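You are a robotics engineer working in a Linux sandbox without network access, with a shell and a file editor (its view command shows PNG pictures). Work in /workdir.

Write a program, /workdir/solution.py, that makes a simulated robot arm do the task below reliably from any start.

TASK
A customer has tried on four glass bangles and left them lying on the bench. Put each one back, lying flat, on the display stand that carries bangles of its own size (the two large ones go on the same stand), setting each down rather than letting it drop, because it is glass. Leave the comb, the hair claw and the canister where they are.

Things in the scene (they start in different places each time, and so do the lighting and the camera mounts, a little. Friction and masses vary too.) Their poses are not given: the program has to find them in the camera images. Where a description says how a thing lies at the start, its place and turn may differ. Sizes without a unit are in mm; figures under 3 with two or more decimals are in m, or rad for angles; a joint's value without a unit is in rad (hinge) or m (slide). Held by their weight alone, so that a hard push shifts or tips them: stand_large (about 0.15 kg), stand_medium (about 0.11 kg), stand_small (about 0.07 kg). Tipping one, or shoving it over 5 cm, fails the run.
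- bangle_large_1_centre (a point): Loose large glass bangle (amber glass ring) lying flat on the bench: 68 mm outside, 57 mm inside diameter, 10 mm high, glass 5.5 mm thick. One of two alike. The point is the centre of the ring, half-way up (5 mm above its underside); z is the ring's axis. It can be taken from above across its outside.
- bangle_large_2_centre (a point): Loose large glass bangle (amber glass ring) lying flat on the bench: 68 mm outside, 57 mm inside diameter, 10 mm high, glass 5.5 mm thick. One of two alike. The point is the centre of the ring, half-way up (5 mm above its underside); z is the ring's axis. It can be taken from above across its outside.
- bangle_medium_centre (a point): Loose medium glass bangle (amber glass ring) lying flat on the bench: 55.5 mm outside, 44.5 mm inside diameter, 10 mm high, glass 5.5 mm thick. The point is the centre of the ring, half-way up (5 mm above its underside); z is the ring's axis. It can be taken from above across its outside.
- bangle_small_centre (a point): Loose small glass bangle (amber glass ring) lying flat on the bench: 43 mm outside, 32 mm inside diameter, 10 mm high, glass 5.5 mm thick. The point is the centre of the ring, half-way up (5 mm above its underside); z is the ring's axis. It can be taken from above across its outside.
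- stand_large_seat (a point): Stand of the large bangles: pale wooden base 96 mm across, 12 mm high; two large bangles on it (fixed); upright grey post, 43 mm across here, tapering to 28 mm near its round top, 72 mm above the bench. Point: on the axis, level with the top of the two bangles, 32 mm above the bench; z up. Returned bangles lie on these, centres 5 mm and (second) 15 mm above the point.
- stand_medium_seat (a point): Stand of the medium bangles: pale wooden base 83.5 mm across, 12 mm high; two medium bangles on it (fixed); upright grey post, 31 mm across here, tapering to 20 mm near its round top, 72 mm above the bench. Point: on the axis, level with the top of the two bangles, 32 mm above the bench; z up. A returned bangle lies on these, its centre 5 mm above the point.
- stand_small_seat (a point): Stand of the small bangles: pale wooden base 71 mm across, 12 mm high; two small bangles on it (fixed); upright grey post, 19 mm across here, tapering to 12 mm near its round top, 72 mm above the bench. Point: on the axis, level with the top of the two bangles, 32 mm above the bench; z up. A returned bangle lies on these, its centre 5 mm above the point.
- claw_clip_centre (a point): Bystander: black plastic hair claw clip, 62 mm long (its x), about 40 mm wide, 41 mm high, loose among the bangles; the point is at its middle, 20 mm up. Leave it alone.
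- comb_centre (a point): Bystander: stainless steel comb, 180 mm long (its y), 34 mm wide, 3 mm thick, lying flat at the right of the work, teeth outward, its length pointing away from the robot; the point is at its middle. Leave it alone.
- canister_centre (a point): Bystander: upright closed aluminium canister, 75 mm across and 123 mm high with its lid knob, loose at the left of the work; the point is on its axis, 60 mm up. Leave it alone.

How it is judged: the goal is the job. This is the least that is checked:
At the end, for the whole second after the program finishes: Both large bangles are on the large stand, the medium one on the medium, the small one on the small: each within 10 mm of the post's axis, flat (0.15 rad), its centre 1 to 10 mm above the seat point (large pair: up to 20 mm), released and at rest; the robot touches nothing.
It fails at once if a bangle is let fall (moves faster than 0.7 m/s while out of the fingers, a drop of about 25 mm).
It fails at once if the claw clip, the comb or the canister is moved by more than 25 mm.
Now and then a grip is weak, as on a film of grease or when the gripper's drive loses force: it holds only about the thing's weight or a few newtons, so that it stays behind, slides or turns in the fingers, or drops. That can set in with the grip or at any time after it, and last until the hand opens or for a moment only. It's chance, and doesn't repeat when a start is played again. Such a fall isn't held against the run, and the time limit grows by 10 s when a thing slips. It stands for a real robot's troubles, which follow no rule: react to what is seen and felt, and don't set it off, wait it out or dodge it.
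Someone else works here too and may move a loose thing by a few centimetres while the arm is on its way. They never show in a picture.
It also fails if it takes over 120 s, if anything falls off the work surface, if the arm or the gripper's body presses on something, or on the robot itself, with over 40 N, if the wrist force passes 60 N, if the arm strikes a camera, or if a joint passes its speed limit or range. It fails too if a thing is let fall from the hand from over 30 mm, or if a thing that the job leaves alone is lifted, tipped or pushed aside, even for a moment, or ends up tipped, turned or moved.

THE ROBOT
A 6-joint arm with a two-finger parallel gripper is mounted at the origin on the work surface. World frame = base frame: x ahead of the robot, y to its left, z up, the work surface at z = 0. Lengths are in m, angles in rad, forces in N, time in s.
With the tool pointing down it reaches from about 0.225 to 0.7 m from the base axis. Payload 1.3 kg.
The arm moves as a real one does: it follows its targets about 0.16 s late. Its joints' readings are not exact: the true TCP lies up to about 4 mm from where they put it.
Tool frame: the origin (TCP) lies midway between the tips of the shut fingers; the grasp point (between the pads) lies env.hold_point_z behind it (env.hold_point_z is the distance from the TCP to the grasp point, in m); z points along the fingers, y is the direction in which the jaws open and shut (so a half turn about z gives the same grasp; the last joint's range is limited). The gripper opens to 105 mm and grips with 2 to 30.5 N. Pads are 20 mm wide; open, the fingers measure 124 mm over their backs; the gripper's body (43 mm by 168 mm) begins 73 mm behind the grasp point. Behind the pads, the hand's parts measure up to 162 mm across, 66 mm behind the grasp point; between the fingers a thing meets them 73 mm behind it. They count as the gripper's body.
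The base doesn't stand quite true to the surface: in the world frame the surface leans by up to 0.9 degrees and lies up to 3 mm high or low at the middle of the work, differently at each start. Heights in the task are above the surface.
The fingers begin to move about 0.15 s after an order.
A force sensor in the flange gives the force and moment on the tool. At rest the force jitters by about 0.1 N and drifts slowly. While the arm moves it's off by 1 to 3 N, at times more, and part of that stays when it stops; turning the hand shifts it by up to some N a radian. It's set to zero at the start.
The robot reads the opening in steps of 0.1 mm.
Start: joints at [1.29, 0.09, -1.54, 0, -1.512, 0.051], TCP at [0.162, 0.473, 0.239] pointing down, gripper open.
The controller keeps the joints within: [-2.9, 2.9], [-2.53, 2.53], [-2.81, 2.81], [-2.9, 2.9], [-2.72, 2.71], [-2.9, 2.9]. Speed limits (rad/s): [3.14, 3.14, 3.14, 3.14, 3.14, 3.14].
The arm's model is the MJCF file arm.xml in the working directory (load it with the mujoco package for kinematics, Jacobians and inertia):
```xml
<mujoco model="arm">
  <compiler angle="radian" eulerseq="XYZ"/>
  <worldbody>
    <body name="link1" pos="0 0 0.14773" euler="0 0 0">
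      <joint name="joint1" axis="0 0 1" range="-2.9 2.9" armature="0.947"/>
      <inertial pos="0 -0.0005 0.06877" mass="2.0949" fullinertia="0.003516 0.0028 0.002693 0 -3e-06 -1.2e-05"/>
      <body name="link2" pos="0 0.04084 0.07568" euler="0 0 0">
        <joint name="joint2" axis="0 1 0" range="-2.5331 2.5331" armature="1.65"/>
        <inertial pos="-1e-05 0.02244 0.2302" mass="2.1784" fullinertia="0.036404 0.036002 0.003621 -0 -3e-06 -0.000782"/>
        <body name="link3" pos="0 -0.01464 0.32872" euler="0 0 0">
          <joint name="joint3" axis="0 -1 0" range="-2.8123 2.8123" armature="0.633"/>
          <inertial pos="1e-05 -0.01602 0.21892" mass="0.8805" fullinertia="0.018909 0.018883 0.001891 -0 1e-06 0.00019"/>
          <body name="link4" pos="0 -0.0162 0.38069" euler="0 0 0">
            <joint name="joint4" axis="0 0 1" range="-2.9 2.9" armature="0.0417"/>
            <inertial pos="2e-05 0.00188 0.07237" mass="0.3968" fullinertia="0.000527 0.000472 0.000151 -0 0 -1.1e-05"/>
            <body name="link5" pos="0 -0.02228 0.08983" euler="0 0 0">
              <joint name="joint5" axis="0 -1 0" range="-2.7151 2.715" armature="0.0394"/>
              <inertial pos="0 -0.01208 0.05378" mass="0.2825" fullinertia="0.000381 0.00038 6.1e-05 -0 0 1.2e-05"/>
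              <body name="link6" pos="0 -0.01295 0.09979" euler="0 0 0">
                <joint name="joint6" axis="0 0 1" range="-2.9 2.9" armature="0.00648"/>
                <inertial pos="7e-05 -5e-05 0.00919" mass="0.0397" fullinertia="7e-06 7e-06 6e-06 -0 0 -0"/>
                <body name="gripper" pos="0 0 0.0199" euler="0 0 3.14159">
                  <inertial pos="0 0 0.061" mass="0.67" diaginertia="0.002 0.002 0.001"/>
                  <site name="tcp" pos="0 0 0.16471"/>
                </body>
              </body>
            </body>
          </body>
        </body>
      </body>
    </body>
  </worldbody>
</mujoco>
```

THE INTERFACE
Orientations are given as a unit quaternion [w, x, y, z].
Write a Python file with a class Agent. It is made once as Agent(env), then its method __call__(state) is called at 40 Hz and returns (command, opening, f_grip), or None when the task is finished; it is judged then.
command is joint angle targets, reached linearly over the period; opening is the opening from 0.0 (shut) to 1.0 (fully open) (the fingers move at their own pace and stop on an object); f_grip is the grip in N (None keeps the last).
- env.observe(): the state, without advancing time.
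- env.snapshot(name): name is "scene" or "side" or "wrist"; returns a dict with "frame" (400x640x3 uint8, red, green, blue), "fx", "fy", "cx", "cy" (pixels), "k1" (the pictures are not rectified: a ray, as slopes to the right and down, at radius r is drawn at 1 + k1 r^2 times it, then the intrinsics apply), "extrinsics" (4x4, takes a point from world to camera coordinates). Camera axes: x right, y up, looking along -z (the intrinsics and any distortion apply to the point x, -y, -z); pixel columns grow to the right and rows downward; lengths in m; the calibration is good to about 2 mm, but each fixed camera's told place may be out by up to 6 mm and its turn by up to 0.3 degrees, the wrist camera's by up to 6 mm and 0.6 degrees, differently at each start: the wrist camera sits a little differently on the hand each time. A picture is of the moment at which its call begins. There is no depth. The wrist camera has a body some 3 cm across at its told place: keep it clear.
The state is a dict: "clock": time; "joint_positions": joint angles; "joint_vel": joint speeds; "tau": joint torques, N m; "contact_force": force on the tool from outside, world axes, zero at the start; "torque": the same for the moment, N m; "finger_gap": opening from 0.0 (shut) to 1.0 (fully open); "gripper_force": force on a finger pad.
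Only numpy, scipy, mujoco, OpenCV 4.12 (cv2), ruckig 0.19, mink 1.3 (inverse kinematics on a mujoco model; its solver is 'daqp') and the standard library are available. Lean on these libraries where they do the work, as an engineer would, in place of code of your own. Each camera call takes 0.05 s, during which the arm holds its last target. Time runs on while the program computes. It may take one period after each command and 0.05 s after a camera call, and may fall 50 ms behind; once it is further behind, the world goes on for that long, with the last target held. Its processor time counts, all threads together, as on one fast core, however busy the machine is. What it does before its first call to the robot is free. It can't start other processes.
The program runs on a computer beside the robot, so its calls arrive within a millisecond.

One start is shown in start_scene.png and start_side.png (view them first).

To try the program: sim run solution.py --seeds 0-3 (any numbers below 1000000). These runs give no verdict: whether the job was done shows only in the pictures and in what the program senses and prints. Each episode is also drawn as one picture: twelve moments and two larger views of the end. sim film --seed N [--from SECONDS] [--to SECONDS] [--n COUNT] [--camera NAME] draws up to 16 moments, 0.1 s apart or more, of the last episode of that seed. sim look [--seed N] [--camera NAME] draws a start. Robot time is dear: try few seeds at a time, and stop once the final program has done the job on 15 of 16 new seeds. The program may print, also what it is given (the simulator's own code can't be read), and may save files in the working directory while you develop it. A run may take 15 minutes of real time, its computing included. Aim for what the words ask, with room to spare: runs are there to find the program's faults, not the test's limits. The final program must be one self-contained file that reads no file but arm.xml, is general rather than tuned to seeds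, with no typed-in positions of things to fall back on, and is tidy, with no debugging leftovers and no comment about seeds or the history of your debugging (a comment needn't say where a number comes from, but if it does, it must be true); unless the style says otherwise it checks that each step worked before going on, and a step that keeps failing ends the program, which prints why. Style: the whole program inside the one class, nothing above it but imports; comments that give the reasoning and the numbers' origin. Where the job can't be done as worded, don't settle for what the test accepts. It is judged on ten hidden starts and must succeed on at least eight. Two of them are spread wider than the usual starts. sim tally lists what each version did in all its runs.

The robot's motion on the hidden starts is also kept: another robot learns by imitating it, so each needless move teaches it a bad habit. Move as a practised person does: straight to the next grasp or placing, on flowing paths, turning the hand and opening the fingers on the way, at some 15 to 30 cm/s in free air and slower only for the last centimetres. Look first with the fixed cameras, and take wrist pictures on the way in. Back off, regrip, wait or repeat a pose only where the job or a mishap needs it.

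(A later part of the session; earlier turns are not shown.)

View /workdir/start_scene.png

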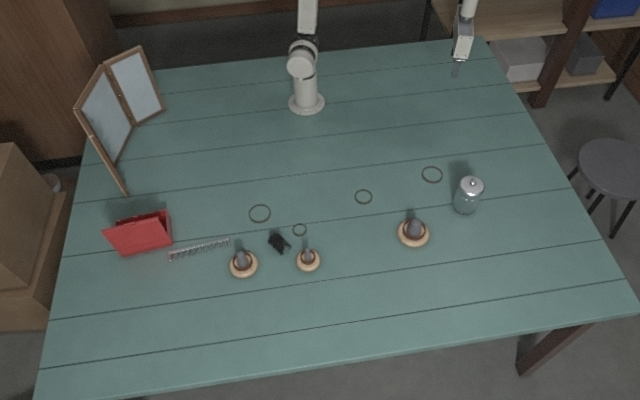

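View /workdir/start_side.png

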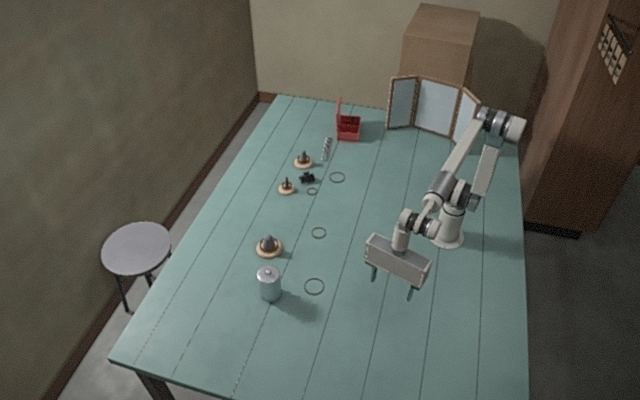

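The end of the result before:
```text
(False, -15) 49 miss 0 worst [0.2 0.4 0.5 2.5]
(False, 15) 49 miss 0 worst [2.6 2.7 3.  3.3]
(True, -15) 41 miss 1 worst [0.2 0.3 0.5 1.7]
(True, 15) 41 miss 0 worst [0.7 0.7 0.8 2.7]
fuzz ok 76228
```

```bash
cd /workdir; sim run solution.py --seeds 100-103
```

```text
seed 100: ran (23.78 s, 0.36 s of it while the program computed)
  peaks (forces smoothed over 0.04 s; joint_speed as a share of its limit): {'wrist_N': 9.38, 'joint_speed': 0.37}
  printed:
    All four bangles are put back.
seed 101: ran (24.31 s, 0.43 s of it while the program computed)
  peaks (forces smoothed over 0.04 s; joint_speed as a share of its limit): {'wrist_N': 4.84, 'joint_speed': 0.32}
  printed:
    All four bangles are put back.
seed 102: ran (24.16 s, 0.53 s of it while the program computed)
  peaks (forces smoothed over 0.04 s; joint_speed as a share of its limit): {'wrist_N': 5.32, 'joint_speed': 0.3}; upsets: ['bangle_large_1 was moved 26 mm at 2.2 s']
  printed:
    All four bangles are put back.
seed 103: ran (26.12 s, 0.44 s of it while the program computed)
  peaks (forces smoothed over 0.04 s; joint_speed as a share of its limit): {'wrist_N': 4.71, 'joint_speed': 0.35}; upsets: ['bangle_large_1 was moved 18 mm at 5.2 s']
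  printed:
    All four bangles are put back.
seed 100 drawn, picture: /workdir/pics/film_24_100.png
seed 101 drawn, picture: /workdir/pics/film_24_101.png
seed 102 drawn, picture: /workdir/pics/film_24_102.png
seed 103 drawn, picture: /workdir/pics/film_24_103.png
4 run
```

```bash
cd /workdir; cat > ends.py <<'E'
import cv2,numpy as np,sys,glob,os
O=[]
for k in sys.argv[1:]:
    im=cv2.imread(max(glob.glob(f'pics/film_*_{k}.png'),key=os.path.getmtime))
    O.append(np.hstack([cv2.resize(im[60:200,20:280],(650,350),interpolation=cv2.INTER_CUBIC),cv2.resize(im[510:650,920:1180],(650,350),interpolation=cv2.INTER_CUBIC),im[740:1090,150:500],im[760:1110,720:1070]]))
cv2.imwrite('m.png',np.vstack(O))
E
python ends.py 100 101 102 103
```

View /workdir/m.png

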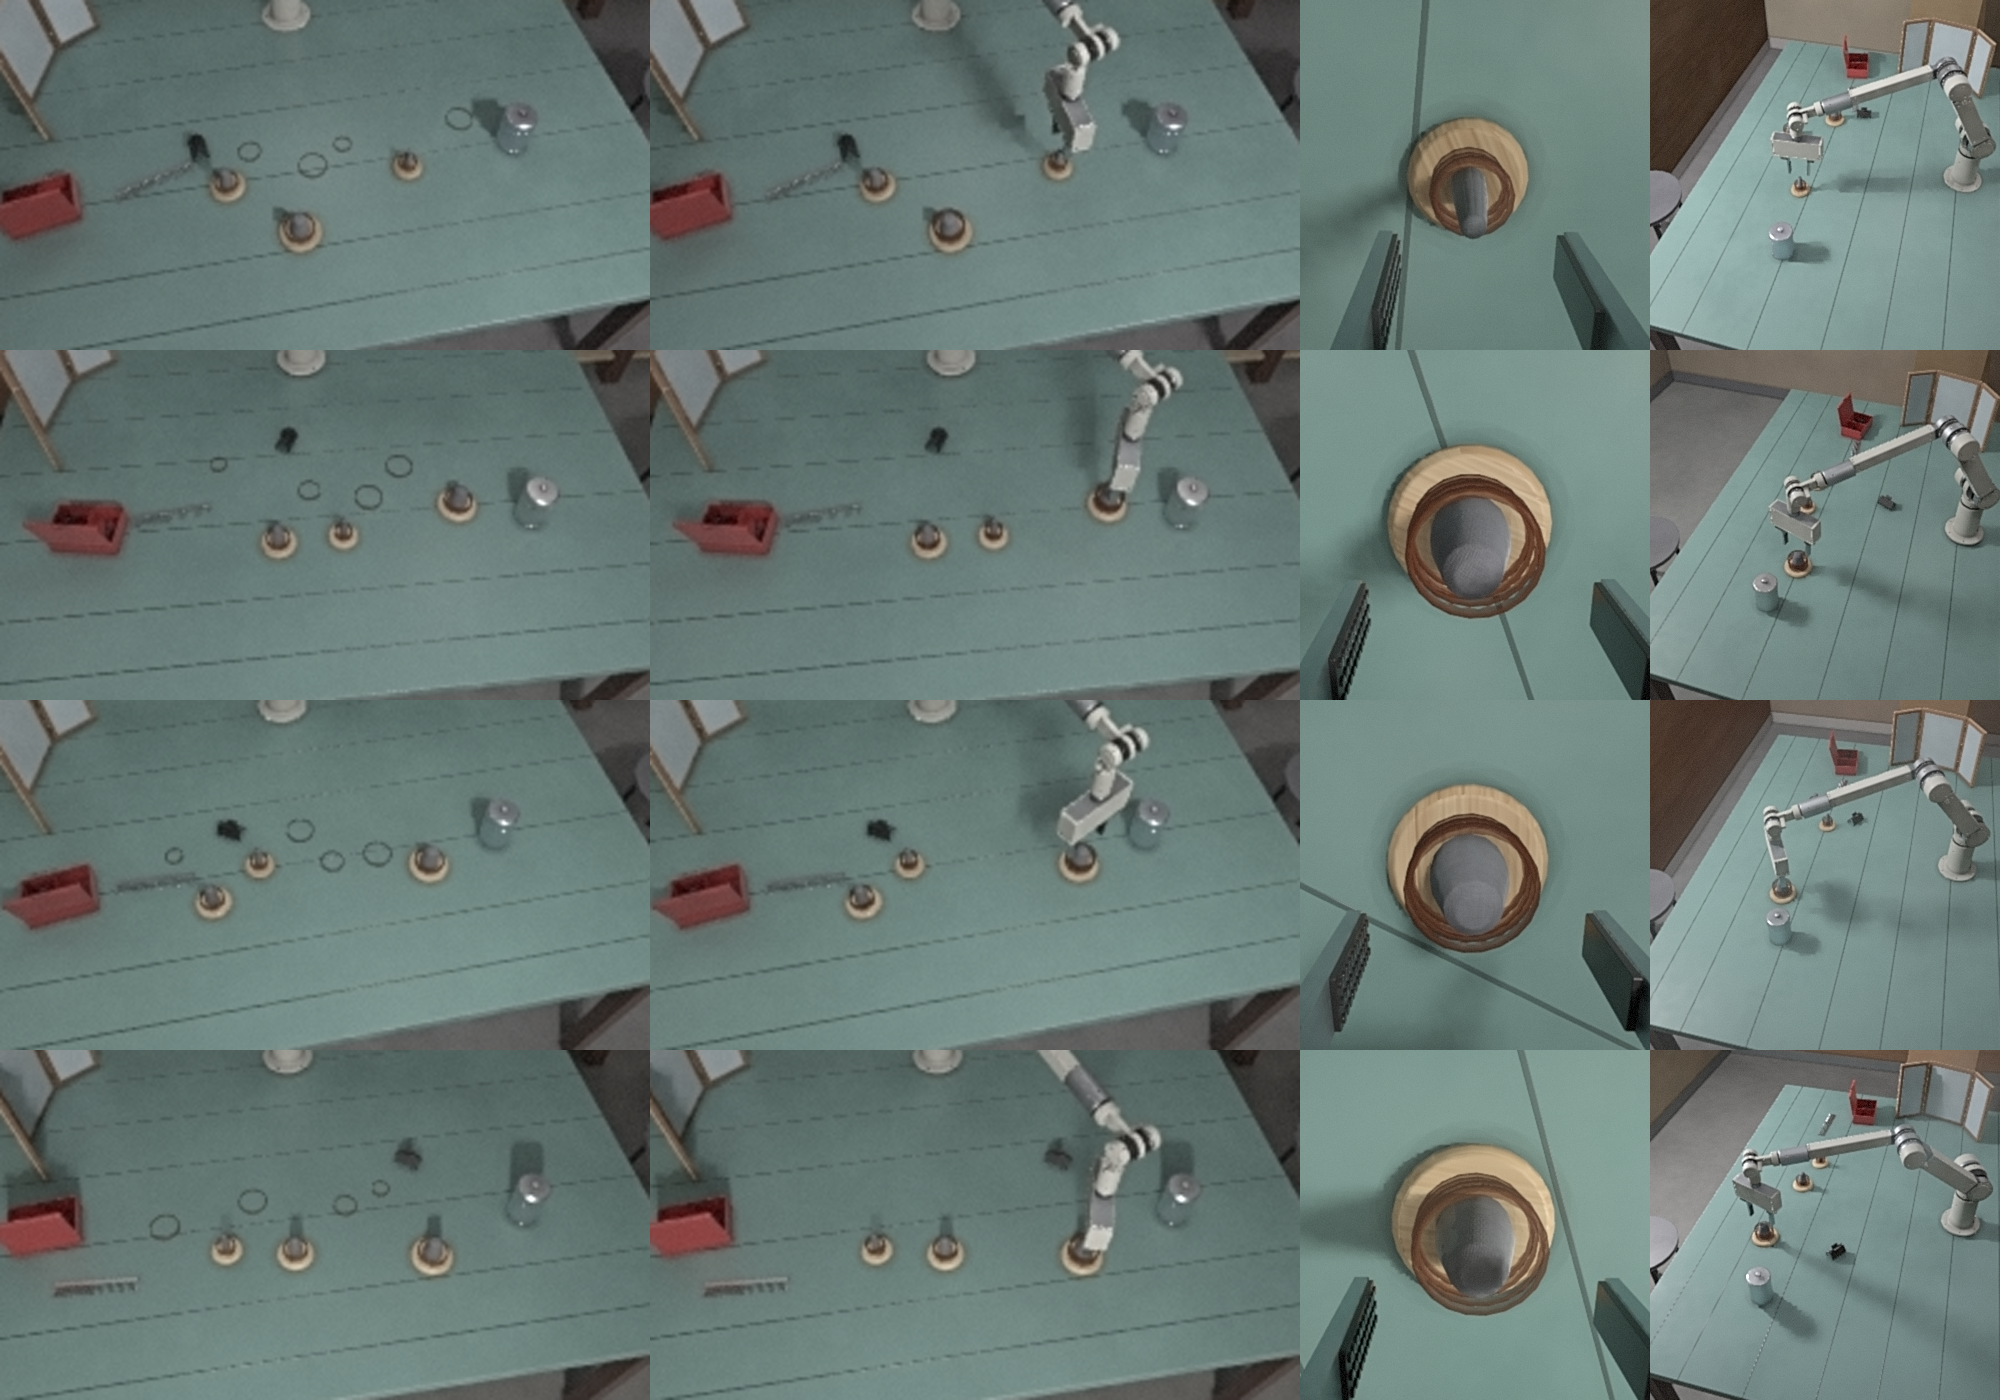

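```bash
cd /workdir; sim run solution.py --seeds 104-107 | grep -v drawn; python ends.py 104 105 106 107
```

View /workdir/m.png

```text
seed 104: ran (25.6 s, 0.62 s of it while the program computed)
  peaks (forces smoothed over 0.04 s; joint_speed as a share of its limit): {'wrist_N': 4.08, 'joint_speed': 0.31}
  printed:
    All four bangles are put back.
seed 105: ran (26.16 s, 0.38 s of it while the program computed)
  peaks (forces smoothed over 0.04 s; joint_speed as a share of its limit): {'wrist_N': 3.72, 'joint_speed': 0.34}; upsets: ['bangle_large_1 was moved 29 mm at 5.4 s']
  printed:
    large bangle: it slipped from the fingers
    All four bangles are put back.
seed 106: ran (24.69 s, 0.29 s of it while the program computed)
  peaks (forces smoothed over 0.04 s; joint_speed as a share of its limit): {'wrist_N': 4.32, 'joint_speed': 0.27}
  printed:
    All four bangles are put back.
seed 107: ran (24.8 s, 0.7 s of it while the program computed)
  peaks (forces smoothed over 0.04 s; joint_speed as a share of its limit): {'wrist_N': 4.41, 'joint_speed': 0.28}
  printed:
    All four bangles are put back.
4 run
```

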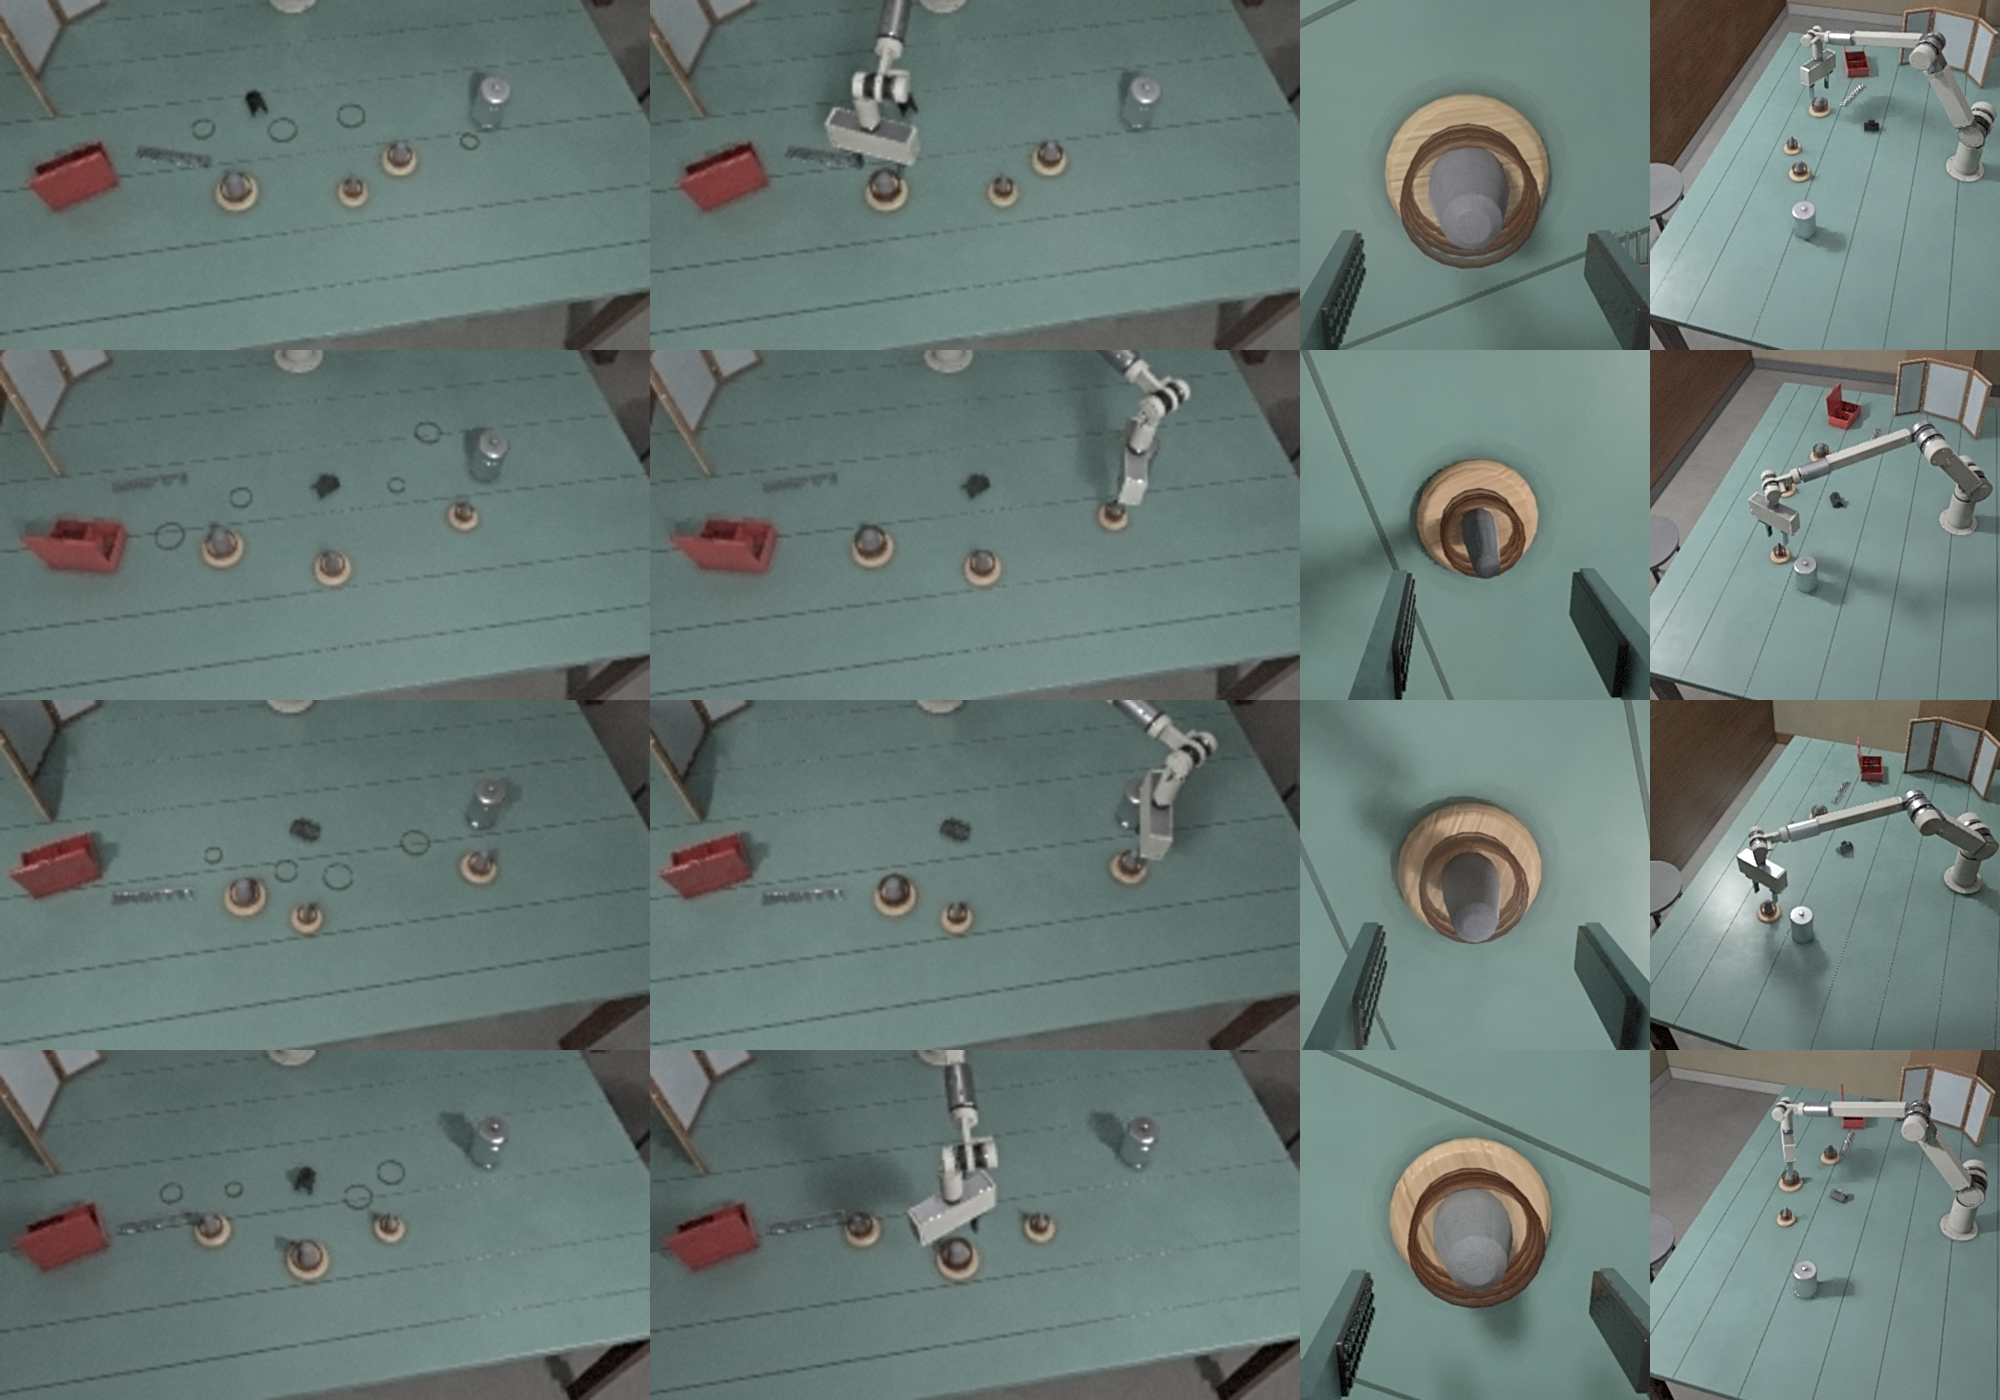

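```bash
cd /workdir; sim film --seed 104 --from 1.5 --to 5 --n 12 --camera side | tee f.txt; cp $(grep -o '/workdir/pics/[^ ]*png' f.txt) m2.png; sim run solution.py --seeds 108-111 | grep -v drawn; python ends.py 108 109 110 111
```

View /workdir/m2.png

View /workdir/m.png

```text
picture: /workdir/pics/part_0_104.png
seed 108: ran (23.85 s, 0.53 s of it while the program computed)
  peaks (forces smoothed over 0.04 s; joint_speed as a share of its limit): {'wrist_N': 6.36, 'joint_speed': 0.39}; upsets: ['bangle_large_1 was moved 27 mm at 4.4 s']
  printed:
    All four bangles are put back.
seed 109: ran (25.34 s, 0.57 s of it while the program computed)
  peaks (forces smoothed over 0.04 s; joint_speed as a share of its limit): {'wrist_N': 3.0, 'joint_speed': 0.35}
  printed:
    All four bangles are put back.
seed 110: ran (23.82 s, 0.5 s of it while the program computed)
  peaks (forces smoothed over 0.04 s; joint_speed as a share of its limit): {'wrist_N': 4.34, 'joint_speed': 0.37}
  printed:
    All four bangles are put back.
seed 111: ran (29.59 s, 0.49 s of it while the program computed)
  peaks (forces smoothed over 0.04 s; joint_speed as a share of its limit): {'wrist_N': 6.37, 'joint_speed': 0.32}
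  printed:
    small bangle: it slipped from the fingers
    All four bangles are put back.
4 run
```

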